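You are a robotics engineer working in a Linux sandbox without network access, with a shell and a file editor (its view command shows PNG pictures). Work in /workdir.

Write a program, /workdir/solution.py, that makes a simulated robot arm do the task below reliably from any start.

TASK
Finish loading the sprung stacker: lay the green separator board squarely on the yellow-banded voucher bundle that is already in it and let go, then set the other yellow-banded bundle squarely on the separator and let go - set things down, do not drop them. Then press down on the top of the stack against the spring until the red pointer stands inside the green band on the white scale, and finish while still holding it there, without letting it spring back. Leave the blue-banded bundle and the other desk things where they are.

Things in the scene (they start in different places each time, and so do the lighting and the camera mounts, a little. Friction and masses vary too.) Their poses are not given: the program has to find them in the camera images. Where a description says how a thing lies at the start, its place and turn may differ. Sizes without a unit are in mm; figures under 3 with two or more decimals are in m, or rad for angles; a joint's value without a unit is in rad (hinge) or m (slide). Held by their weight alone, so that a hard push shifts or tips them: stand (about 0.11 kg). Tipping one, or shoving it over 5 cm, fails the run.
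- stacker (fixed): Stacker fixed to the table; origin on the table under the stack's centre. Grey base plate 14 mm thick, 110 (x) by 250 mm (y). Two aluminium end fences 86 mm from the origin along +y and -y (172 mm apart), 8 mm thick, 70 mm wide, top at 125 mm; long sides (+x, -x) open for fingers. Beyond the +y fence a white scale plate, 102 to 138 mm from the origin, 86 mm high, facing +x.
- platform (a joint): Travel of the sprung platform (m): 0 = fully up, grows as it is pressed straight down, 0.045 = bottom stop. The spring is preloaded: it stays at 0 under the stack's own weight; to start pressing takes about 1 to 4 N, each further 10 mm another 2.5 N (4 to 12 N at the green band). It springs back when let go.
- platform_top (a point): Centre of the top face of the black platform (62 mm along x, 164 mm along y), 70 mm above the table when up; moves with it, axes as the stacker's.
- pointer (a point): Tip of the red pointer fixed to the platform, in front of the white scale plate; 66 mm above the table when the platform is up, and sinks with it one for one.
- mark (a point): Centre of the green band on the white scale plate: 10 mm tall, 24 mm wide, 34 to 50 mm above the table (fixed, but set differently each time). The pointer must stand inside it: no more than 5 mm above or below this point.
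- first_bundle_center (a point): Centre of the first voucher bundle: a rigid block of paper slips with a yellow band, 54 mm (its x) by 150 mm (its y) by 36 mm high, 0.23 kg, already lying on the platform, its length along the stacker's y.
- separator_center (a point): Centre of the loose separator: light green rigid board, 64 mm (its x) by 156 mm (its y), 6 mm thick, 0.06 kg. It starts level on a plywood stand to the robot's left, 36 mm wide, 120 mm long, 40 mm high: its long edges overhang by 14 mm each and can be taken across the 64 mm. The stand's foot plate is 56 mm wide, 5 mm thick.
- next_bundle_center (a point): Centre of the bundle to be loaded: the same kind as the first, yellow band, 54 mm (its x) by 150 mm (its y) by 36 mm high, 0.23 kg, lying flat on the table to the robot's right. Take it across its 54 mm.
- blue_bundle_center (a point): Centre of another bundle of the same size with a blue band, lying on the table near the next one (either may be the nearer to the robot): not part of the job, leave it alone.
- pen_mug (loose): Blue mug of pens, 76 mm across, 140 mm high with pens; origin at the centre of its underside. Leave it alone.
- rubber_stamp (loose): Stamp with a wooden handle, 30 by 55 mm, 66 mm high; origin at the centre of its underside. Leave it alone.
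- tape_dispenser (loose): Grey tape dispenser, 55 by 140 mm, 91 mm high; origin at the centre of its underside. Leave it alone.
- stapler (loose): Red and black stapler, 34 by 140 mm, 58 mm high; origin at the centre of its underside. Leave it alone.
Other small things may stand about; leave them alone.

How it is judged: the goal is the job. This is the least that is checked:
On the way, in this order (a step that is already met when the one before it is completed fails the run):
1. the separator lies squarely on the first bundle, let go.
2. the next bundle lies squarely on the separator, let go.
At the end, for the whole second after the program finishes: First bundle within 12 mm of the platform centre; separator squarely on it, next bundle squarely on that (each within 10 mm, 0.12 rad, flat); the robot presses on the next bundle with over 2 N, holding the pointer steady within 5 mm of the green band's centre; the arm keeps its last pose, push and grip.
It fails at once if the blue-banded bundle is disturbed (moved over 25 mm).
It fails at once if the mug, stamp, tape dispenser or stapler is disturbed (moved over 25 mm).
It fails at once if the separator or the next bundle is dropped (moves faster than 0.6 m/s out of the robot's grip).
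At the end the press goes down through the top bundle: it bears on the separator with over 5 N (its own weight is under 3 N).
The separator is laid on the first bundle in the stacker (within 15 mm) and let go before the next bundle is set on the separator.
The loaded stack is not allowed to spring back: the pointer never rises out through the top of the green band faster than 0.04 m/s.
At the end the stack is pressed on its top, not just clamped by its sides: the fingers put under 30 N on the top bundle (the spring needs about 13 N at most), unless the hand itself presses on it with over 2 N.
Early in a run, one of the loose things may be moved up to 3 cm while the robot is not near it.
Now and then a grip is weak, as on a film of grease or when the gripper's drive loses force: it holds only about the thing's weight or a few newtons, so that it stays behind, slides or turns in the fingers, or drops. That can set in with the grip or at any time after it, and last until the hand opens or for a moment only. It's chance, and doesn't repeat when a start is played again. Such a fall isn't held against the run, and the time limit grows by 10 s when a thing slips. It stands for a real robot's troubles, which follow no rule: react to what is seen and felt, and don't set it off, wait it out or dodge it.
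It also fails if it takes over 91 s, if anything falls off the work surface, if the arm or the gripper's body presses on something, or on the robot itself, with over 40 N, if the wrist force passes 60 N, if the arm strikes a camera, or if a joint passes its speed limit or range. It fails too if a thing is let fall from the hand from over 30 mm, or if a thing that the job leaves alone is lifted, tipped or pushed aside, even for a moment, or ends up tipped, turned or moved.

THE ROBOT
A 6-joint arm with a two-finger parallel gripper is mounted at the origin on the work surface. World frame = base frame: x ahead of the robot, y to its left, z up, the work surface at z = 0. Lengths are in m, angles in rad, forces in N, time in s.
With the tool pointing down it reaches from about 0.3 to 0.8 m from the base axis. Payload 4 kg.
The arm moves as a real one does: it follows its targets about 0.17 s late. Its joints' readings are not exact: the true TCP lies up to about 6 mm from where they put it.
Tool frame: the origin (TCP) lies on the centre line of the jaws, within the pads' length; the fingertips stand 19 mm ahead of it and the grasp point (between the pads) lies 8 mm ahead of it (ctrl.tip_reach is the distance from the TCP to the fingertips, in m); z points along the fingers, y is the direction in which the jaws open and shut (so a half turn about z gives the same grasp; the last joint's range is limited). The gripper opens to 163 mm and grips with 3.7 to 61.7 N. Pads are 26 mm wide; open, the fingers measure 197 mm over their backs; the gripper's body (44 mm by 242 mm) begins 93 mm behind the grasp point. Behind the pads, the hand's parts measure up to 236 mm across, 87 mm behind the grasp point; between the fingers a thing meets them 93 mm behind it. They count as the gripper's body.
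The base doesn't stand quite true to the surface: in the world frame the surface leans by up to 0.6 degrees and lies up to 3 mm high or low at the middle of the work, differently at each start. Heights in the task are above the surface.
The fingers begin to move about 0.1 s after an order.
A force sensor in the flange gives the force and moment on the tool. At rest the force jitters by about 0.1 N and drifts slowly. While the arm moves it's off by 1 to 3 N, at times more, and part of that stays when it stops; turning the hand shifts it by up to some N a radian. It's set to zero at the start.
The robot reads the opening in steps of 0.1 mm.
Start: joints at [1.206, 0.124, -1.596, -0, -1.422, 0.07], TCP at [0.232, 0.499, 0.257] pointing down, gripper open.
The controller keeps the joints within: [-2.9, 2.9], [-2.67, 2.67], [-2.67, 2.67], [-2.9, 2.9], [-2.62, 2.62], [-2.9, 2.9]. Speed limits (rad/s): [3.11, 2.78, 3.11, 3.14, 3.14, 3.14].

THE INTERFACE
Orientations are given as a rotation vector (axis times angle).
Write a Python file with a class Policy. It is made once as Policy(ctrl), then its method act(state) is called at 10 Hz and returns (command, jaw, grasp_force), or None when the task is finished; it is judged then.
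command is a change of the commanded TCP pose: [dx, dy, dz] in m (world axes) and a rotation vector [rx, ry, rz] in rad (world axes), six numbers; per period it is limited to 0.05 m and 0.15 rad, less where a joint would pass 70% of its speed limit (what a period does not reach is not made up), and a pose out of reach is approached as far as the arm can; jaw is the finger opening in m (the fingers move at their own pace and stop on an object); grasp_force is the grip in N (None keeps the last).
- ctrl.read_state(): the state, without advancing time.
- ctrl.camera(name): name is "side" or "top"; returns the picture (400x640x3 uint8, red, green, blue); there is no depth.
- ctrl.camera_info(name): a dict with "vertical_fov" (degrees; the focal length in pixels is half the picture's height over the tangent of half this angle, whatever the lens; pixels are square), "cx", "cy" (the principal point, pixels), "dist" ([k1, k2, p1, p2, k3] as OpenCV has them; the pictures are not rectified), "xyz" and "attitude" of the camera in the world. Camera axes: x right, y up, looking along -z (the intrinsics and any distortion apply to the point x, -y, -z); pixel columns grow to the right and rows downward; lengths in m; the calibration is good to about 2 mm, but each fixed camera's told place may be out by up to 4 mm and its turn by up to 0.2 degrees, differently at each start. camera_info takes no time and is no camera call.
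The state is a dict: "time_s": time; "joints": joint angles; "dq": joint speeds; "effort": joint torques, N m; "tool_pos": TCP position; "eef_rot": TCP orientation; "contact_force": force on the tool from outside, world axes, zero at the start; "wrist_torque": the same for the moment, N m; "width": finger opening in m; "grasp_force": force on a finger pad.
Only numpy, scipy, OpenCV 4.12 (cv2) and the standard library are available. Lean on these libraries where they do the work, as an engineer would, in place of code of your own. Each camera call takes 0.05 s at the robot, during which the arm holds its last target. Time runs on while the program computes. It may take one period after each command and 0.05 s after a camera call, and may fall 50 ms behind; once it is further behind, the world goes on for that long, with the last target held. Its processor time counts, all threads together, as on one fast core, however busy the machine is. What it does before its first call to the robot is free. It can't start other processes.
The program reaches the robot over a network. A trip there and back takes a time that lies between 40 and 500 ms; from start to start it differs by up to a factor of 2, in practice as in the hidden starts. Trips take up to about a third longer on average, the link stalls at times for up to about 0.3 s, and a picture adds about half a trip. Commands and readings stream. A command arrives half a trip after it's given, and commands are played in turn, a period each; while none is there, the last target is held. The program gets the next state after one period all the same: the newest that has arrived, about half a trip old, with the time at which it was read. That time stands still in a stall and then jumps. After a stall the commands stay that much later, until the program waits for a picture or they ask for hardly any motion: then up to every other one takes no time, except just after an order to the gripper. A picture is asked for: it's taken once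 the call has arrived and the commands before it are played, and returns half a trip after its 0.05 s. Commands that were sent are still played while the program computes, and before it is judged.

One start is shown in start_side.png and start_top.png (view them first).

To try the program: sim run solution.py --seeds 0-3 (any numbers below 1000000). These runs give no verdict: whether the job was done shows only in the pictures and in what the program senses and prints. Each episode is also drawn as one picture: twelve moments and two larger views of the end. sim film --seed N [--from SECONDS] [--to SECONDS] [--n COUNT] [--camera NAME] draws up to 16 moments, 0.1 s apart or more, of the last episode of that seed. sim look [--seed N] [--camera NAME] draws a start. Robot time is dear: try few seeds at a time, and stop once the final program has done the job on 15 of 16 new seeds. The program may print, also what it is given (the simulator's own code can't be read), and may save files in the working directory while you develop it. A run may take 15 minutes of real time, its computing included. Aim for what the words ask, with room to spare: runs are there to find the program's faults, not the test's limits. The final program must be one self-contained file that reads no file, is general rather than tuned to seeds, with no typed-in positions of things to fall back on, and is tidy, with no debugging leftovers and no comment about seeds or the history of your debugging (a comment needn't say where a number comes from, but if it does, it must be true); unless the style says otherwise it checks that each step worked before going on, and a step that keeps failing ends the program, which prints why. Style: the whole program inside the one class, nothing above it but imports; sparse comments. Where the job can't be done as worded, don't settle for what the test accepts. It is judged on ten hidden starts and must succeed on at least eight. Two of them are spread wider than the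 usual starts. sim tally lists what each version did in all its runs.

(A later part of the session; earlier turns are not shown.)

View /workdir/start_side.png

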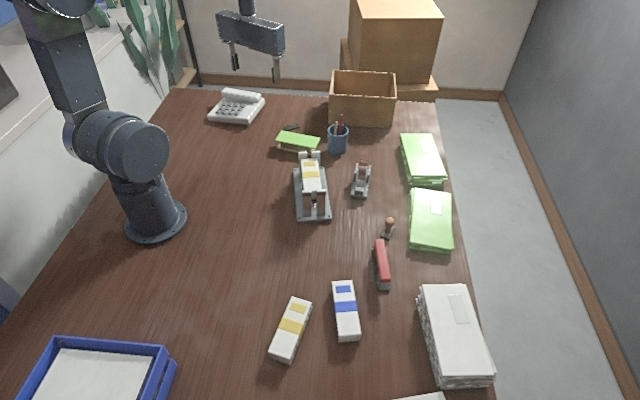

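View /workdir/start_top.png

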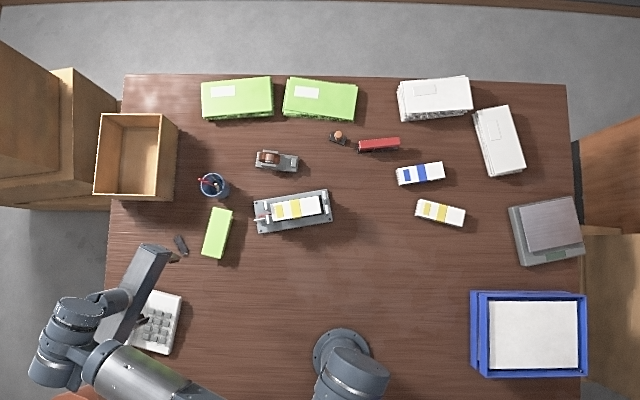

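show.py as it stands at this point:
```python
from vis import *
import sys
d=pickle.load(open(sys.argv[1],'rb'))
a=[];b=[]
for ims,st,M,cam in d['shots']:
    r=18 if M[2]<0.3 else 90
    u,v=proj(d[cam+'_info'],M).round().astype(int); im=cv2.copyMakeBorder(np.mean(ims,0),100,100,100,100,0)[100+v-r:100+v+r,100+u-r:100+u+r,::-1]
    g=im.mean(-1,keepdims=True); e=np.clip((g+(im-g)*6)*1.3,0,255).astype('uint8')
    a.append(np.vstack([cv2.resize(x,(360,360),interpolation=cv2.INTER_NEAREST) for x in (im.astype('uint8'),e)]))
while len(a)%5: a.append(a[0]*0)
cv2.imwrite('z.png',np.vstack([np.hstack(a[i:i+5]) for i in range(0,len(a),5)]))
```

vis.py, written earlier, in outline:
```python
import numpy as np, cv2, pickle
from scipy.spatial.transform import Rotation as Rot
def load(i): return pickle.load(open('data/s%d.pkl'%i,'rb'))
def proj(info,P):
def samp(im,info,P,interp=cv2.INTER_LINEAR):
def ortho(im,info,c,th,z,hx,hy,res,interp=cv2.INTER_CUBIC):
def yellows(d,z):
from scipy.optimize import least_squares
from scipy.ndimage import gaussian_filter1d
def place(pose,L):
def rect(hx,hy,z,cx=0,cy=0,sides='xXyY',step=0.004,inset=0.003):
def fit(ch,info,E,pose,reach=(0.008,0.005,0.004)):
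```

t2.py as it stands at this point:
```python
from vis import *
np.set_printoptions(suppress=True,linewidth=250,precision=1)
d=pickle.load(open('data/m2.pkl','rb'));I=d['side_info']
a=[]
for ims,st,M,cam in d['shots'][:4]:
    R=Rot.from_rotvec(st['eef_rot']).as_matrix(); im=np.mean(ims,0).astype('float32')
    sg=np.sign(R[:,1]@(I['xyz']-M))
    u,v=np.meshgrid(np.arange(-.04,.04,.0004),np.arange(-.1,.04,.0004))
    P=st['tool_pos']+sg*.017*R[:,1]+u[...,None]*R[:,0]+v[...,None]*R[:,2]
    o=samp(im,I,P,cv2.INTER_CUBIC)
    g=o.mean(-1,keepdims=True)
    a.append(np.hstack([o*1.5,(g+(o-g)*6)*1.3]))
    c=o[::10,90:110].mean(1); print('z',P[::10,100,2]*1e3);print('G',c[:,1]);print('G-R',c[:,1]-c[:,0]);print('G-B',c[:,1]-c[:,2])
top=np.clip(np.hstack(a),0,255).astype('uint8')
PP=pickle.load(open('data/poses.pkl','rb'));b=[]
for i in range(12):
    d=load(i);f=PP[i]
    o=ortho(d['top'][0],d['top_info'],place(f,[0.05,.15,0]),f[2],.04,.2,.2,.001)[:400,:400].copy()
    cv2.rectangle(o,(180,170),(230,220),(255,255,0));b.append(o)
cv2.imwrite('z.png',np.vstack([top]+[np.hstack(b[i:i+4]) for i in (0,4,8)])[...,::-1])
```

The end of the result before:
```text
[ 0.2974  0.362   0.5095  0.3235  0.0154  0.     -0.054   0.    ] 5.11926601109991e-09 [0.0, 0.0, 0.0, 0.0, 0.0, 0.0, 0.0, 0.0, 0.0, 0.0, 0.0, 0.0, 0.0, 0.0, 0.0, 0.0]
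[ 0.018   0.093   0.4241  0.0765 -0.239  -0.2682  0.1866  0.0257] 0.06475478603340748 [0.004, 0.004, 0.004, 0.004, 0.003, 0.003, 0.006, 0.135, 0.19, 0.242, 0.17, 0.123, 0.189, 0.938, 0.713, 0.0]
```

```bash
cd /workdir; cp head.txt exp3.py; cat >> exp3.py <<'E'
        c=np.array([0.4732,0.0332,0]); th=-0.1118; S=Rot.from_euler('z',th)
        shots=[]
        def shot(M,cam):
            yield from s.wait(4)
            ims=[s.c.camera(cam) for i in range(2)]
            st=s.c.read_state(); shots.append((ims,st,M,cam)); print(st['time_s'],st['contact_force'],st['joints'])
        first=True
        for (m,head,tilt) in [((.014,.132,.045),.6,.5),((.014,.132,.035),.6,.5),((.014,.132,.025),.6,.5),((.014,.132,.03),.6,.65),((.012,.138,.03),.9,.55),((.012,.125,.03),.3,.55),((.012,.125,.03),-.1,.55)]:
            M=c+S.apply(m)
            R=Rot.from_euler('z',th+head)*Rot.from_euler('y',tilt)*Rot.from_euler('x',np.pi)
            p=M+R.apply([0.013,0,-0.019])
            if first: yield from s.move(p+R.apply([0,0,-0.15]),R); first=False
            yield from s.move(p,R,0.2)
            yield from shot(M,'top')
        yield from s.move(s.p+s.R.apply([0,0,-0.2]),s.R,0.3)
        s.jaw=0.02
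        M=np.array([0.55,-0.36,0.52])
        yield from s.move(M,Rot.from_euler('z',-0.7)*Rot.from_euler('x',np.pi),0.4)
        yield from shot(M,'side')
        yield from s.move(M,Rot.from_euler('z',-1.57)*Rot.from_euler('x',np.pi),0.4)
        yield from shot(M,'side')
        d['shots']=shots
        pickle.dump(d,open('data/m3.pkl','wb'))
E
sim run exp3.py --seeds 5; sed -i 's/else 90/else 50/' show.py; python3 show.py data/m3.pkl
```

View /workdir/z.png

```text
seed 5: ran (21.36 s)
  peaks (forces smoothed over 0.04 s; joint_speed as a share of its limit): {'wrist_N': 1.61, 'joint_speed': 0.28}
  printed:
    5.0417 [ 6.43421397  1.78892603 -2.32435898] [ 0.41266053  0.73593401 -1.29652382 -0.03603443 -1.60616732 -0.06766642]
    6.1 [ 5.78302095  1.5572244  -2.08805419] [ 0.41265114  0.74884112 -1.2992033  -0.03603703 -1.59111157 -0.06711742]
    7.1417 [ 6.08915145  1.19690721 -2.3728718 ] [ 0.41265523  0.76298538 -1.30025717 -0.03603938 -1.57627208 -0.06657989]
    8.3917 [ 6.86611663  1.86591767 -3.58668882] [ 0.41680369  0.904452   -1.12861534 -0.04363343 -1.75541428 -0.06489481]
    9.8333 [ 4.2572669   2.63575893 -2.23516078] [ 0.50033108  0.77389253 -1.3029819  -0.14830283 -1.59440146 -0.25058954]
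    11.775 [ 7.54759135  0.22012678 -2.90749609] [ 0.32729057  0.79558354 -1.24593581  0.07244712 -1.64407941  0.12407804]
    13.3167 [ 8.75075671 -2.63241217 -2.85860398] [ 0.22296805  0.75109398 -1.29939884  0.22127609 -1.59652898  0.38262664]
    17.65 [ 4.88401107 -3.53322172 -0.57295771] [-5.19473074e-01  6.34338818e-01 -4.11404860e-01 -6.99576271e-04
     -2.09416672e+00  1.79945491e-01]
    20.0083 [ 3.84434476 -7.57162663 -0.05686157] [-5.19946782e-01  6.36379216e-01 -4.08722722e-01 -1.37709247e-03
     -2.09565041e+00  1.04981974e+00]
seed 5 drawn, picture: /workdir/pics/film_15_5.png
1 run
```

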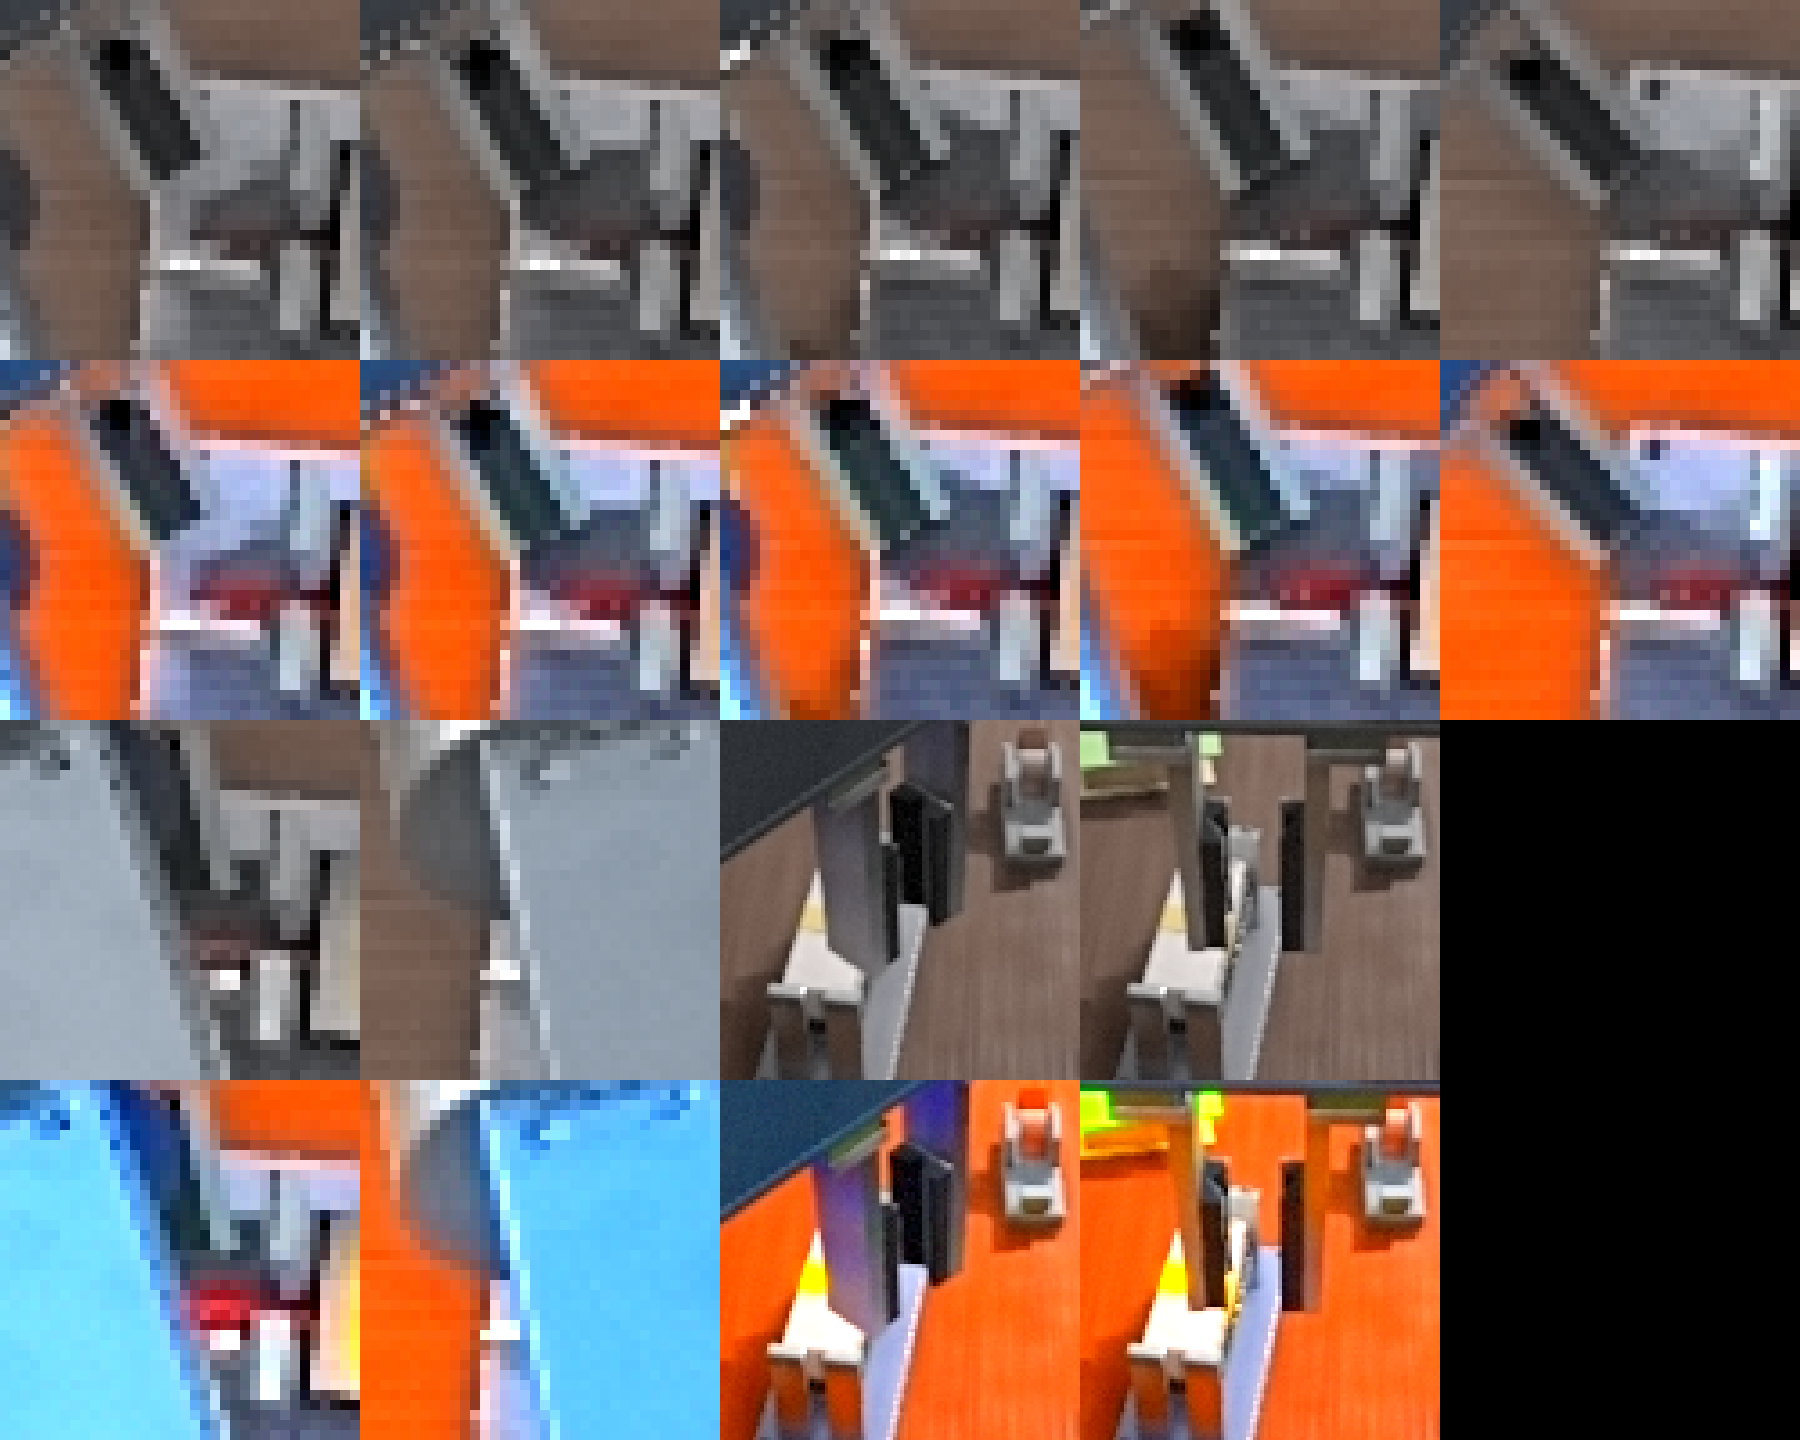

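```bash
cd /workdir; python3 -c "
from vis import *
L=[load(5)['side'][0]]
for f in ('m1','m2','m3'):
    d=pickle.load(open('data/%s.pkl'%f,'rb')); L+= [d['side'],d['shots'][-1][0][0]]
    if f=='m2': L+=[d['shots'][0][0][0],d['shots'][0][0][1]]
for im in L: print(im[200:230,420:445].mean((0,1)).round(),im[280:320,150:200].mean((0,1)).round(),im[320:360,440:470].mean((0,1)).round())
cv2.imwrite('z.png',np.vstack([np.hstack(L[i:i+3]) for i in (0,3,6)])[...,::-1])
"
```

View /workdir/z.png

```text
[228. 246. 216.] [105.  82.  72.] [205. 198. 196.]
[228. 246. 216.] [105.  82.  72.] [205. 198. 196.]
[227. 245. 215.] [79. 60. 51.] [205. 198. 196.]
[228. 246. 216.] [105.  82.  72.] [205. 198. 196.]
[227. 245. 216.] [98. 77. 67.] [204. 198. 195.]
[227. 245. 215.] [83. 64. 54.] [205. 198. 196.]
[227. 244. 215.] [83. 63. 54.] [205. 198. 196.]
[228. 246. 216.] [105.  82.  72.] [205. 198. 196.]
[231. 249. 219.] [108.  85.  74.] [206. 199. 197.]
```

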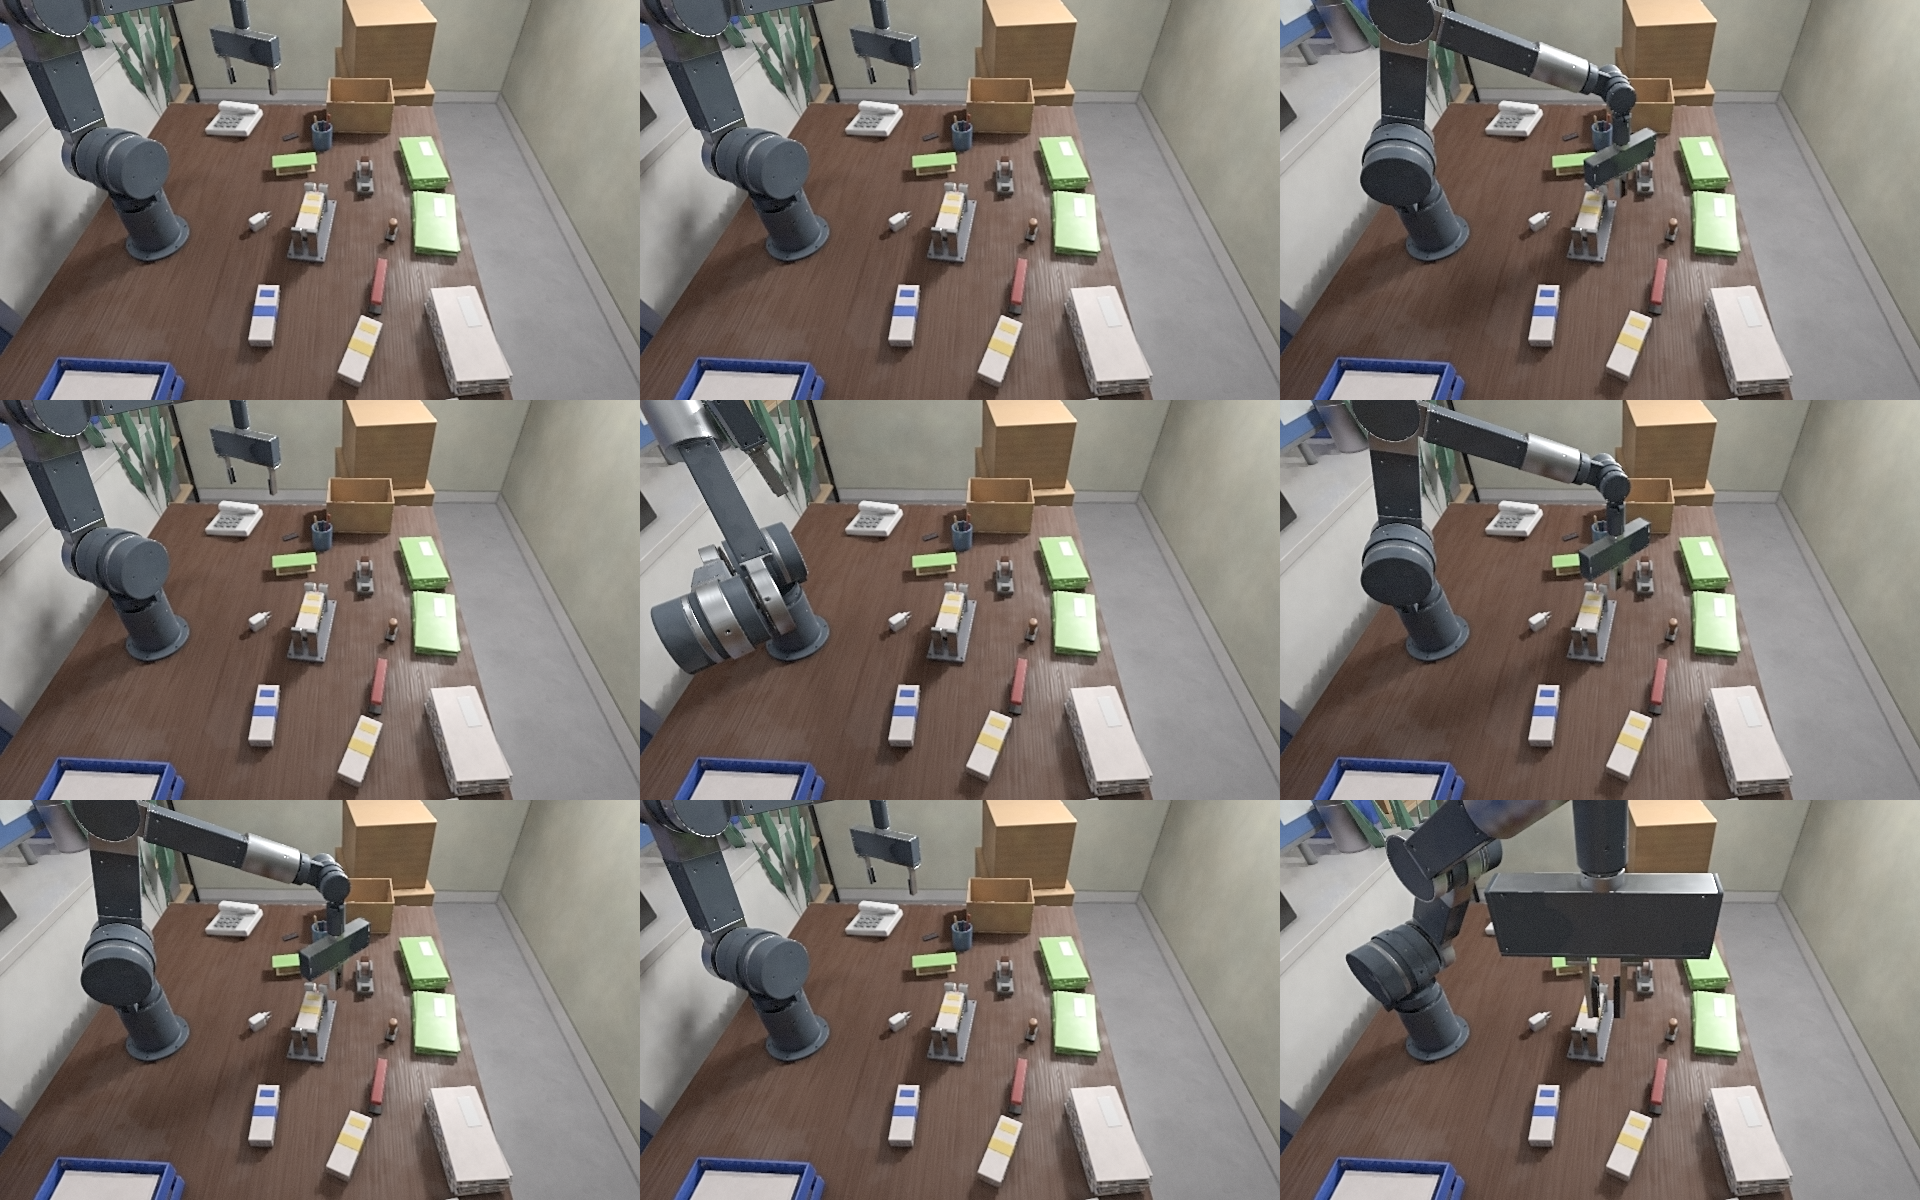

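```bash
cd /workdir; cat > mir.py <<'E'
from vis import *
np.set_printoptions(suppress=True,linewidth=250,precision=2)
un=lambda v:v/np.linalg.norm(v,axis=-1,keepdims=True)
def patch(x,y0,y1,z0,z1,n=(6,4)):
    y,z=np.meshgrid(y0+(np.arange(n[0])+.5)/n[0]*(y1-y0),z0+(np.arange(n[1])+.5)/n[1]*(z1-z0))
    return np.stack([0*y.ravel()+x,y.ravel(),z.ravel()],-1),(y1-y0)*(z1-z0)/y.size
def weight(P,n,C,Q,dA,al):
    l=Q[None]-P[:,None]; r2=(l*l).sum(-1); l=l/np.sqrt(r2)[...,None]; v=un(C-P)[:,None]
    c=un(l+v)@n; D=al*al/np.pi/(c*c*(al*al-1)+1)**2
    return (D/(4*(v@n))*np.maximum(-l[...,0],0)*((l@n)>0)*dA/r2).sum(1)
def tolocal(f,P):
    return Rot.from_euler('z',-f[2]).apply(np.asarray(P)-[f[0],f[1],0])
if __name__=='__main__':
  f=pickle.load(open('data/poses.pkl','rb'))[5]
  for fn in('m1','m2'):
    d=pickle.load(open('data/%s.pkl'%fn,'rb'));I=d['side_info']
    for ims,st,M,cam in d['shots'][:4 if fn=='m2' else 6]:
        R=Rot.from_rotvec(st['eef_rot']).as_matrix(); im=np.mean(ims,0).astype('float32')
        sg=np.sign(R[:,1]@(I['xyz']-M))
        u,v=np.meshgrid(np.arange(-.005,.0051,.0025),np.arange(-.05,.016,.004))
        P=st['tool_pos']+sg*.017*R[:,1]+u[...,None]*R[:,0]+v[...,None]*R[:,2]
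        o=samp(im,I,P).mean(1); F=o[:,1]-o[:,2]+.46*(o[:,1]-o[:,0])
        n=Rot.from_euler('z',-f[2]).apply(sg*R[:,1]); L=tolocal(f,P[:,2]); C=tolocal(f,I['xyz'])
        print('F   ',F)
        for al in(.1,.16): print(al,100*weight(L,n,C,*patch(-.013,.108,.132,.037,.047),al))
        print()
  d=pickle.load(open('data/m3.pkl','rb'));I=d['top_info']
  for ims,st,M,cam in d['shots'][:5]:
        R=Rot.from_rotvec(st['eef_rot']).as_matrix(); im=np.mean(ims,0).astype('float32')
        for sy in(-.012,.012):
            v=np.arange(-.04,.02,.004)[:,None]
            P=st['tool_pos']-.013*R[:,0]+sy*R[:,1]+v[...,None]*R[:,2]
            o=samp(im,I,P).mean(1); F=o[:,1]-o[:,2]+.46*(o[:,1]-o[:,0])
            n=Rot.from_euler('z',-f[2]).apply(-R[:,0]); L=tolocal(f,P[:,0]); C=tolocal(f,I['xyz'])
            print('F   ',F);print(100*weight(L,n,C,*patch(-.013,.108,.132,.037,.047),.14))
E
python3 mir.py
```

```text
F    [-0.25 -0.45 -0.44 -0.12  0.04  0.44  0.66  0.75  1.16  1.24  1.    0.78  0.41  0.28  0.16 -0.06 -0.48]
0.1 [ 1.16  2.15  4.27  8.72 16.56 25.53 29.46 25.31 17.06  9.95  5.52  3.09  1.8   1.1   0.71  0.48  0.33]
0.16 [ 1.7   2.7   4.34  6.86 10.2  13.59 15.61 15.29 12.95  9.77  6.84  4.62  3.09  2.09  1.45  1.02  0.74]

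F    [-0.33 -0.52 -0.87 -0.84 -0.75 -0.84 -1.03 -0.94 -0.92 -1.03 -1.17 -1.44 -1.55 -1.37 -1.35 -1.23 -1.01]
0.1 [ 2.51  4.07  6.49  9.69 12.59 13.32 11.19  7.7   4.72  2.8   1.7   1.07  0.71  0.48  0.34  0.25  0.19]
0.16 [2.83 3.96 5.34 6.79 7.92 8.31 7.77 6.54 5.06 3.71 2.65 1.89 1.36 1.   0.74 0.56 0.43]

F    [ 0.48  0.38  0.64  1.12  1.68  2.09  2.65  3.16  3.31  3.28  3.    2.61  2.17  1.68  1.17  0.55 -0.04]
0.1 [0.3  0.47 0.78 1.37 2.51 4.56 7.31 9.24 8.98 7.05 4.88 3.22 2.1  1.38 0.93 0.64 0.45]
0.16 [0.59 0.88 1.34 2.09 3.29 5.02 7.05 8.66 9.11 8.29 6.75 5.11 3.72 2.66 1.9  1.36 0.99]

F    [-1.42 -1.12 -0.66 -0.33  0.25  0.84  1.43  1.94  2.36  2.44  2.44  2.21  1.98  1.66  1.36  0.84  0.34]
0.1 [ 0.74  1.2   2.07  3.75  7.08 13.29 22.46 30.18 30.18 22.6  13.69  7.56  4.16  2.37  1.42  0.89  0.58]
0.16 [ 1.16  1.72  2.61  4.01  6.16  9.16 12.65 15.54 16.45 14.92 11.83  8.52  5.82  3.89  2.61  1.77  1.23]

F    [-0.69 -0.37  0.05  0.32  0.42  0.83  0.93  0.92  0.94  0.8   0.64  0.78  0.86  0.61  0.58  0.32  0.18]
0.1 [ 0.43  0.66  1.06  1.77  3.12  5.79 10.95 19.65 29.41 32.96 26.98 16.91  9.19  4.87  2.66  1.53  0.93]
0.16 [ 0.73  1.04  1.53  2.3   3.52  5.44  8.27 11.94 15.58 17.61 16.86 13.8  10.    6.73  4.39  2.85  1.87]

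F    [ 2.06  1.66  1.3   0.9   0.58  0.29 -0.11 -0.8  -1.5  -2.29 -2.6  -2.96 -3.27 -3.54 -3.47 -2.86 -2.37]
0.1 [ 8.61 14.09 19.46 21.56 19.1  14.04  9.12  5.58  3.38  2.08  1.33  0.88  0.6   0.42  0.31  0.23  0.18]
0.16 [ 5.82  7.82  9.65 10.7  10.59  9.42  7.66  5.85  4.28  3.08  2.21  1.6   1.17  0.87  0.66  0.51  0.4 ]

F    [ 1.83  0.82  0.31  0.18 -0.01 -0.11 -0.24 -0.63 -0.71 -0.9  -1.38 -1.34 -1.33 -1.17 -0.77 -0.56 -0.46]
0.1 [ 0.08  0.11  0.15  0.21  0.31  0.48  0.77  1.3   2.35  4.45  8.61 15.72 24.35 29.23 26.41 18.49 10.91]
0.16 [ 0.16  0.22  0.29  0.4   0.56  0.81  1.2   1.82  2.83  4.43  6.81  9.9  13.04 15.04 14.95 12.88  9.88]

F    [-1.74 -2.11 -2.36 -2.42 -2.36 -2.24 -1.72 -1.37 -0.38  0.29  0.87  1.43  2.06  2.16  1.92  1.51  1.15]
0.1 [ 0.08  0.11  0.16  0.22  0.33  0.53  0.88  1.58  3.07  6.38 13.33 24.85 36.39 39.14 30.64 18.05  9.01]
0.16 [ 0.18  0.24  0.32  0.45  0.65  0.96  1.49  2.38  3.94  6.59 10.7  15.91 20.55 22.23 19.96 15.09 10.  ]

F    [-1.29 -1.11 -1.07 -0.68 -0.54 -0.55  0.18  0.85  1.28  1.48  1.74  1.75  1.63  1.5   0.99  0.41 -0.56]
0.1 [ 0.09  0.12  0.17  0.25  0.37  0.58  0.97  1.75  3.43  7.19 15.04 27.71 39.55 41.34 31.18 17.33  8.08]
0.16 [ 0.2   0.27  0.36  0.5   0.72  1.08  1.67  2.69  4.47  7.51 12.19 17.95 22.72 23.87 20.58 14.76  9.22]

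F    [-1.98 -2.17 -1.86 -1.52 -1.03 -0.28  0.56  1.6   2.03  2.97  3.46  3.32  3.19  3.17  2.86  2.08  1.24]
0.1 [ 0.11  0.15  0.21  0.31  0.46  0.71  1.17  2.04  3.81  7.51 14.85 26.25 36.34 36.99 27.42 15.55  7.71]
0.16 [ 0.24  0.32  0.43  0.59  0.84  1.23  1.86  2.89  4.59  7.34 11.34 16.07 19.84 20.6  17.85 13.16  8.64]

F    [-1.33 -0.97 -0.73 -0.29 -0.54 -0.36  0.91  0.89  0.84  1.16  1.33  1.3   0.62 -0.31 -1.32]
[ 1.37  1.66  2.05  2.57  3.28  4.27  5.69  7.75 10.8  15.25 21.29 28.14 33.35 33.93 28.47]
F    [-2.56 -2.67 -2.86 -3.05 -2.84 -2.43 -2.17 -2.23 -2.42 -2.59 -3.04 -2.96 -3.2  -3.55 -3.95]
[0.93 1.08 1.25 1.46 1.7  1.98 2.31 2.66 3.01 3.33 3.57 3.66 3.58 3.3  2.87]
F    [-1.14 -1.19 -0.19 -0.14 -0.16  0.02  0.4   0.94  1.44  1.3   1.16  1.26  1.15  0.52 -0.38]
[ 3.18  4.06  5.26  6.93  9.25 12.41 16.48 21.09 25.07 26.7  24.75 19.52 13.12  7.82  4.37]
F    [-0.59 -0.94 -1.21 -1.03 -1.17 -0.97 -1.17 -0.96 -0.69 -0.95 -0.93 -0.85 -0.66 -1.12 -2.01]
[1.75 2.04 2.37 2.73 3.1  3.45 3.75 3.92 3.93 3.75 3.4  2.94 2.42 1.91 1.45]
F    [ 0.68  1.17  1.07  1.09  1.38  1.24  0.69  1.18  1.56  1.26  1.16  1.27  0.94  0.32 -0.47]
[ 8.1  10.46 13.36 16.56 19.44 21.06 20.58 17.84 13.68  9.44  6.05  3.72  2.25  1.36  0.82]
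F    [-1.15 -1.05 -0.89 -0.86 -0.37 -0.26 -0.19 -0.39 -0.29 -0.02  0.05 -0.15 -0.45 -0.77 -1.15]
[3.13 3.49 3.81 4.03 4.12 4.03 3.77 3.37 2.89 2.38 1.89 1.46 1.11 0.82 0.6 ]
F    [-1.69 -1.3  -1.33 -1.33 -0.42  0.02  0.58  0.93  1.35  1.24  1.19  1.51  1.81  1.45  0.52]
[ 1.47  1.89  2.49  3.34  4.59  6.49  9.38 13.67 19.45 25.56 29.25 27.85 21.17 12.82  6.73]
F    [-1.05 -1.46 -1.81 -2.22 -2.09 -1.77 -1.43 -1.4  -1.61 -1.81 -1.41 -0.88 -1.27 -1.42 -1.35]
[1.06 1.28 1.55 1.89 2.31 2.82 3.4  4.01 4.56 4.91 4.94 4.6  3.93 3.11 2.3 ]
F    [-0.67 -0.68 -0.84 -0.39 -0.24 -0.67 -0.34 -0.26 -0.51 -0.63 -0.23 -0.44 -0.84 -0.55 -0.63]
[ 3.7   4.9   6.58  8.9  12.04 16.05 20.56 24.55 26.41 24.86 20.06 13.81  8.36  4.69  2.55]
F    [-1.42 -1.61 -0.74 -0.71 -1.45 -1.64 -1.82 -1.51 -1.83 -2.39 -2.3  -1.89 -2.21 -2.54 -3.12]
[0.77 0.87 0.97 1.07 1.17 1.25 1.32 1.36 1.36 1.32 1.24 1.12 0.98 0.83 0.67]
```

```bash
cd /workdir; python3 - <<'E'
from vis import *
P=pickle.load(open('data/poses.pkl','rb'))
T={'%.4f%.4f'%tuple(load(i)['top_info']['xyz'][:2]):(i,P[i].tolist()) for i in P}
open('exp4.py','w').write(open('head.txt').read()+'''
        seed,f=%r['%%.4f%%.4f'%%tuple(d['top_info']['xyz'][:2])]
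        c=np.array([f[0],f[1],0]); th=f[2]; S=Rot.from_euler('z',th)
        un=lambda v:v/np.linalg.norm(v)
        R=Rot.from_euler('z',th+np.pi/2)*Rot.from_euler('x',np.pi)*Rot.from_euler('z',np.pi/2)
        p=c+S.apply([-0.017,0,0.106+0.019])
        yield from s.move(p+[0,0,0.08],R,0.35); yield from s.move(p+[0,0,0.012],R,0.2); yield from s.wait(4)
        log=[];direct=[]
        for k in range(26):
            yield np.r_[0,0,-0.002,0,0,0],0,10
            s.p[2]-=0.002; log.append((s.st['time_s'],s.st['tool_pos'][2],s.st['contact_force'][2]))
        yield from s.wait(4); log.append((s.st['time_s'],s.st['tool_pos'][2],s.st['contact_force'][2]))
        d['direct']=[s.c.camera('side') for i in range(4)]; d['dst']=s.c.read_state(); d['log']=log
        print(np.array(log).round(4).T)
        yield from s.move(p+[0,0,0.0],R,0.04); yield from s.move(p+[0,0,0.07],R,0.2)
        shots=[]; first=True
        for (m,tilt,ya) in [((.04,.14),.3,.12),((.04,.14),.3,.13),((.04,.14),.3,.14),((.04,.14),.4,.13),((.04,.14),.2,.13),((.045,.125),.3,.13),((.045,.125),.3,.14),((.032,.15),.3,.13)]:
            B=c+S.apply([-0.013,ya,0.042]); M=c+S.apply([*m,0.06])
            a=un(d['side_info']['xyz']-M)
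            best=min(((abs(np.arcsin(un(a+un(B-[M[0],M[1],z]))[2])-tilt),z) for z in np.arange(0.03,0.15,0.0005)))
            M[2]=best[1]; n=un(a+un(B-M))
            z=un(np.array([0,0,-1])+n*n[2]); y=n
            R=Rot.from_matrix(np.c_[np.cross(y,z),y,z])
            p=M-0.017*n+z*((M[2]-0.03)/-z[2]-0.019)
            if first: yield from s.move([p[0],p[1],0.2],R); first=False
            yield from s.move(p,R,0.2); yield from s.wait(3)
            ims=[s.c.camera('side') for i in range(2)]
            st=s.c.read_state(); shots.append((ims,st,M,'side')); print(st['time_s'],st['contact_force'],st['joints'][5])
        d['shots']=shots
        pickle.dump(d,open('data/r%%d.pkl'%%seed,'wb'))
'''%T)
E
sim run exp4.py --seeds 10; python3 show.py data/r10.pkl
cat > dshow.py <<'E'
from vis import *
import sys
PP=pickle.load(open('data/poses.pkl','rb'));a=[]
for i in map(int,sys.argv[1:]):
    d=pickle.load(open('data/r%d.pkl'%i,'rb'))
    u,v=proj(d['side_info'],place(PP[i],[-.013,.125,.05])).round().astype(int); im=np.mean(d['direct'],0)[v-15:v+15,u-15:u+15,::-1]
    g=im.mean(-1,keepdims=True); e=np.clip((g+(im-g)*4),0,255)
    a.append(np.vstack([cv2.resize(x.astype('uint8'),(450,450),interpolation=cv2.INTER_NEAREST) for x in (im,e)]))
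cv2.imwrite('z2.png',np.hstack(a))
E
python3 dshow.py 10
```

View /workdir/z.png

View /workdir/z2.png

```text
seed 10: ran (23.15 s)
  peaks (forces smoothed over 0.04 s; joint_speed as a share of its limit): {'wrist_N': 16.02, 'joint_speed': 0.36}
  printed:
    [[ 4.0583  4.1583  4.2583  4.35    4.45    4.5583  4.6583  4.7583  4.8583
       4.9583  5.05    5.15    5.2583  5.3583  5.4583  5.5417  5.5417  5.7583
       5.8583  5.9583  6.0583  6.1583  6.2583  6.35    6.45    6.55    6.9417]
     [ 0.1384  0.1383  0.1378  0.1366  0.1344  0.1319  0.1298  0.1278  0.1259
       0.1239  0.1224  0.1206  0.1184  0.1164  0.1145  0.1128  0.1128  0.1086
       0.1069  0.1052  0.1033  0.1014  0.0994  0.0976  0.0956  0.0937  0.087 ]
     [-0.1089  0.3528  0.5965 -0.1794  0.1101  0.3109 -0.0368 -0.0628  0.1373
      -0.2395  6.088   6.4629  6.8625  7.3347  7.8081  8.4074  8.4074  9.2811
       9.9862 10.044  11.2964 11.2302 11.6664 12.0529 13.3889 13.404  14.7446]]
    13.575 [ 4.1787075   1.72384483 -0.35957229] 1.2134749325719822
    14.6083 [ 3.85120015  1.30546232 -1.12401349] 1.293525888287511
    15.6417 [ 4.04973743  0.84737147 -0.68600589] 1.3775703641488006
    16.7833 [ 3.63233151  1.49476384 -1.0075523 ] 1.3222463695244102
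    18.0167 [ 4.02849554  1.22235738 -0.28103135] 1.2466307233336167
    19.2417 [ 4.00422808  0.89971345 -0.47897229] 1.4004710574011277
    20.275 [ 4.73927405  1.02594057 -0.5095842 ] 1.4775080074749534
    21.8 [ 4.01161705  0.95085279 -0.73550728] 1.2026849158893993
seed 10 drawn, picture: /workdir/pics/film_16_10.png
1 run
```

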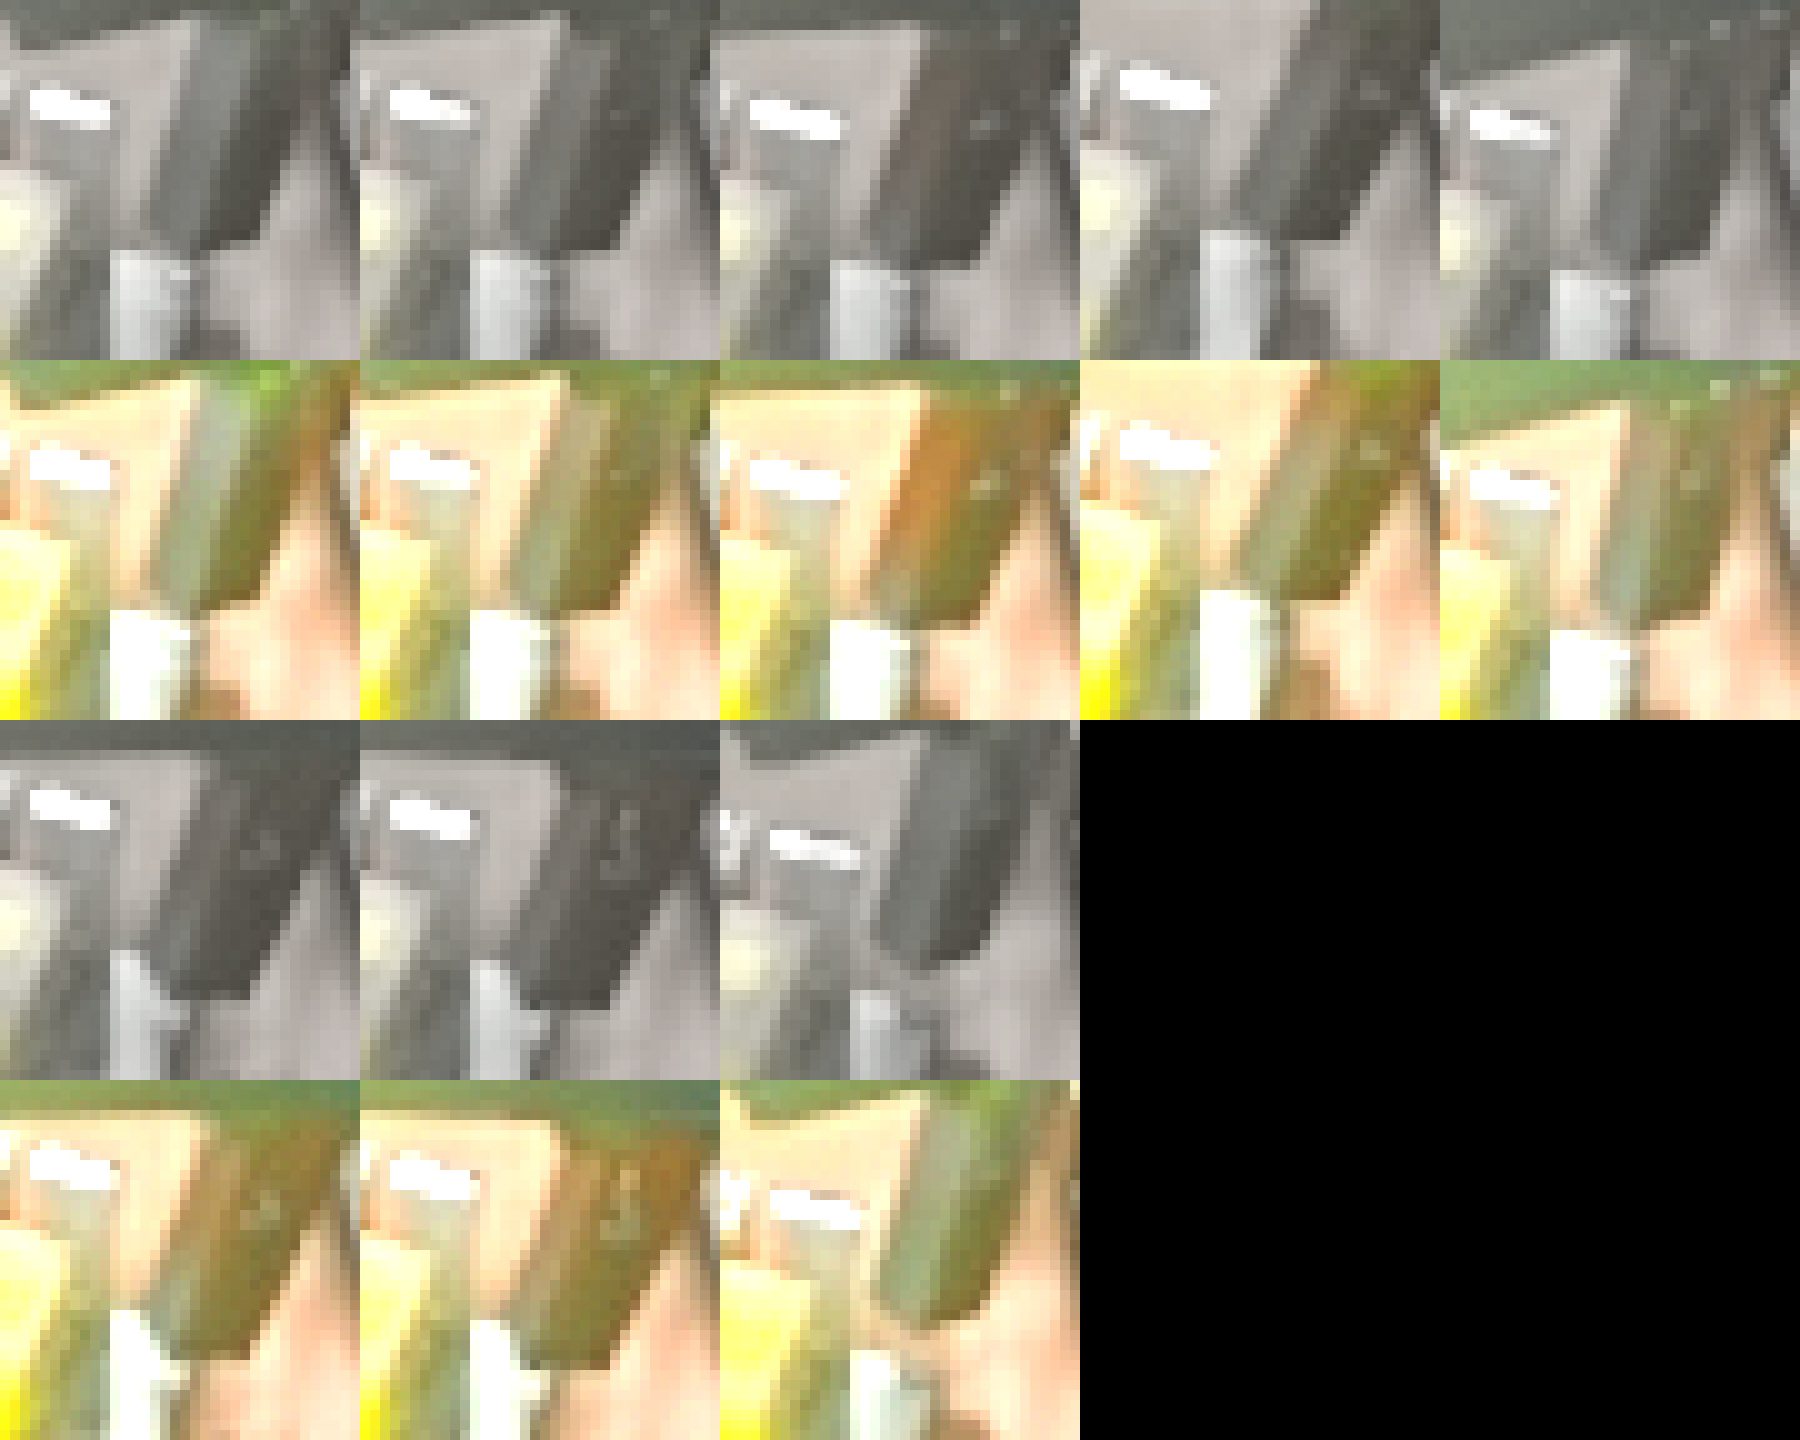

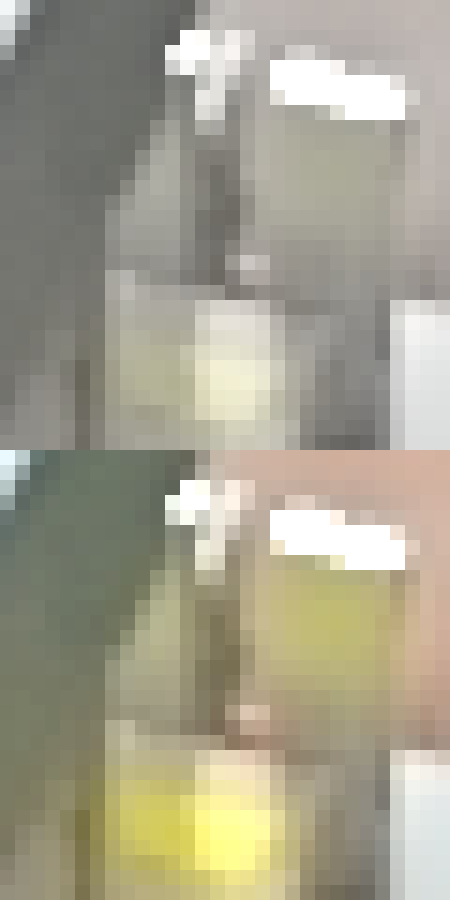

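```bash
cd /workdir; cat > t3.py <<'E'
from mir import *
import sys
i=int(sys.argv[1])
d=pickle.load(open('data/r%d.pkl'%i,'rb'));I=d['side_info'];f=pickle.load(open('data/poses.pkl','rb'))[i]
F=np.vstack([rect(.0135,.004,.125,sx*.0215,sy*.090,step=0.002,inset=0.002) for sx in(-1,1) for sy in (-1,1)])
fs,q,_=fit(d['side'].astype('float32').mean(-1),I,F,f,(0.012,0.006,0.004));print(rel(f,fs),q)
im=np.mean(d['direct'],0)
u,v=proj(I,place(fs,[-.013,.125,.05])).round().astype(int)
c=im[v-12:v+8,u-4:u+6];print(c[...,1].round().astype(int));print((c[...,1]-c[...,2]+.46*(c[...,1]-c[...,0])).round(1))
z=cv2.resize(im[v-15:v+15,u-15:u+15,::-1].astype('uint8'),(900,900),interpolation=cv2.INTER_NEAREST)
def line(pts,col):
    p=((proj(I,place(fs,pts))-[u-15,v-15]+.5)*30).astype(np.int32);cv2.polylines(z,[p],True,col,1)
line([[-.013,.102,.014],[-.013,.138,.014],[-.013,.138,.086],[-.013,.102,.086]],(255,0,0))
line([[-.013,.108,.037],[-.013,.132,.037],[-.013,.132,.047],[-.013,.108,.047]],(0,255,0))
for s in(-1,1): line([[s*.008,.094,.014],[s*.008,.094,.125],[s*.035,.094,.125],[s*.035,.094,.014]],(0,0,255))
cv2.imwrite('z2.png',z)
for ims,st,M,cam in d['shots']:
        R=Rot.from_rotvec(st['eef_rot']).as_matrix(); im=np.mean(ims,0).astype('float32')
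        sg=np.sign(R[:,1]@(I['xyz']-M))
        u,v=np.meshgrid(np.arange(-.005,.0051,.0025),np.arange(-.06,.02,.004))
        P=st['tool_pos']+sg*.017*R[:,1]+u[...,None]*R[:,0]+v[...,None]*R[:,2]+np.r_[fs[:2]-f[:2],0]
        o=samp(im,I,P).mean(1); F=o[:,1]-o[:,2]+.46*(o[:,1]-o[:,0])
        print('G',o[:,1].round());print('F   ',F.round(1))
E
python3 t3.py 10
```

View /workdir/z2.png

```text
[-4.   8.1  8.1] 0.9
[[100 110 168 190 185 182 182 182 180 178]
 [ 96 255 253 203 236 212 180 179 177 175]
 [246 255 255 233 245 203 177 166 202 209]
 [209 249 209 233 222 176 174 255 255 255]
 [133 124 192 225 186 164 172 255 255 255]
 [138 128 232 225 149 157 174 224 255 255]
 [144 134 220 206 135 159 175 171 166 166]
 [160 137 171 166 138 163 176 174 170 167]
 [166 140 136 140 136 165 178 175 172 170]
 [171 144 127 124 126 164 178 176 174 171]
 [170 144 126 112 125 168 180 176 174 172]
 [170 146 130 113 120 156 174 176 174 172]
 [168 144 131 114 110 143 170 175 173 172]
 [162 142 118 108 106 145 167 169 168 168]
 [158 140 117 108 114 155 165 162 161 160]
 [156 137 120 113 131 160 161 155 152 154]
 [150 132 120 110 153 199 186 152 149 149]
 [142 124 117 106 126 167 166 150 144 147]
 [164 157 155 148 120 128 142 136 138 145]
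 [170 170 193 210 211 203 188 153 130 131]]
[[ 3.5  3.   2.4  2.1  1.3  1.4  1.1  0.9  0.8  1.1]
 [ 3.7  0.   2.3  1.7  1.5  1.1  1.6  0.7  0.9  1. ]
 [ 3.4  0.   0.   2.1  1.6  1.4  1.2  1.4  1.2  0.8]
 [ 3.5  2.7  2.5  2.5  2.   1.9  1.9  0.   0.   0. ]
 [ 4.2  3.2  3.8  2.7  2.1  2.9  3.   0.   0.   0. ]
 [ 5.2  4.4  4.   3.7  3.5  3.8  4.5  5.4  0.   0. ]
 [ 6.7  6.   5.2  4.9  4.4  4.9  5.3  7.7  9.  10. ]
 [ 7.5  6.9  6.7  5.2  5.4  6.1  7.4  9.6 11.7 12.3]
 [ 8.   7.8  7.5  6.2  6.3  6.8  9.  11.1 13.  14.7]
 [ 8.7  8.   6.3  6.1  6.   7.4  9.3 12.2 14.  16.2]
 [ 8.7  7.9  7.1  6.6  6.2  7.6  8.6 11.6 14.7 16.3]
 [ 8.2  8.   6.6  6.4  6.7  7.5  9.4 11.6 14.  15.9]
 [ 7.8  7.3  6.6  6.2  6.2  7.   9.  11.1 12.4 14.2]
 [ 7.2  7.3  6.4  5.8  6.1  6.5  8.   9.4 11.  12.3]
 [ 6.3  6.4  5.7  5.1  6.   5.5  6.3  7.9  9.7 10.1]
 [ 5.8  5.9  5.2  4.8  4.9  4.7  4.9  6.   7.3  8.4]
 [ 5.8  5.1  5.2  4.4  4.2  3.2  3.7  4.   5.9  6.6]
 [ 5.3  4.7  4.   3.5  2.7  2.9  2.1  3.1  4.3  5.1]
 [ 6.1  5.2  5.   4.3  3.7  2.4  2.5  2.6  3.8  4.3]
 [ 8.2  7.7  7.   6.3  4.9  3.6  3.4  3.4  3.7  4.1]]
G [141. 143. 141. 139. 140. 137. 134. 132. 131. 127. 124. 125. 123. 123. 125. 125. 124. 122. 129. 146.]
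F    [5.4 4.1 3.5 3.6 3.9 3.3 3.6 4.2 4.1 4.7 4.7 5.2 5.6 5.3 5.3 5.1 4.9 4.6 4.3 4.3]
G [129. 129. 129. 128. 126. 124. 123. 121. 121. 119. 119. 122. 123. 124. 124. 125. 124. 123. 128. 144.]
F    [5.1 4.6 4.6 4.7 4.6 4.7 5.  5.3 5.5 5.4 5.6 5.7 5.7 5.6 5.5 5.1 5.2 4.7 4.7 4.4]
G [106. 105. 106. 107. 107. 110. 112. 109. 110. 112. 109. 112. 115. 114. 119. 123. 122. 123. 132. 146.]
F    [6.3 6.1 5.6 5.6 5.6 5.5 5.4 5.4 4.9 5.1 4.8 4.7 4.4 4.5 4.4 4.4 4.5 4.6 4.5 4. ]
G [108. 110. 112. 115. 118. 120. 124. 124. 125. 124. 123. 125. 123. 124. 122. 120. 120. 120. 121. 134.]
F    [6.2 5.7 5.1 5.1 5.2 4.7 4.7 4.7 4.8 4.8 5.  5.  5.3 5.5 5.6 5.9 5.9 5.7 5.8 5. ]
G [125. 128. 129. 126. 126. 126. 129. 127. 126. 126. 128. 128. 129. 127. 129. 131. 130. 133. 146. 157.]
F    [4.5 3.9 3.7 3.8 3.9 4.1 4.4 4.1 3.8 4.4 4.4 4.1 4.2 4.  4.1 3.9 3.7 3.7 3.4 3.1]
G [118. 116. 114. 115. 113. 114. 115. 113. 114. 114. 116. 121. 121. 122. 126. 125. 124. 126. 155. 200.]
F    [6.2 5.6 5.  5.2 5.2 4.9 5.3 4.9 5.1 5.3 5.2 5.4 5.2 4.7 4.6 4.5 4.4 4.3 4.1 3.6]
G [110. 117. 116. 119. 119. 121. 124. 120. 124. 130. 127. 126. 124. 124. 127. 125. 123. 133. 172. 213.]
F    [6.2 5.3 4.7 4.8 4.4 4.4 4.3 3.9 3.7 4.1 4.2 4.4 4.4 4.7 4.6 4.5 4.2 3.9 3.7 3.6]
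G [128. 129. 128. 128. 128. 126. 125. 124. 120. 119. 121. 119. 120. 120. 121. 120. 122. 122. 126. 146.]
F    [5.7 4.9 4.6 4.5 4.5 4.7 4.9 5.1 5.1 5.4 5.9 6.3 6.2 6.2 6.3 6.3 6.3 5.9 5.6 5.3]
```

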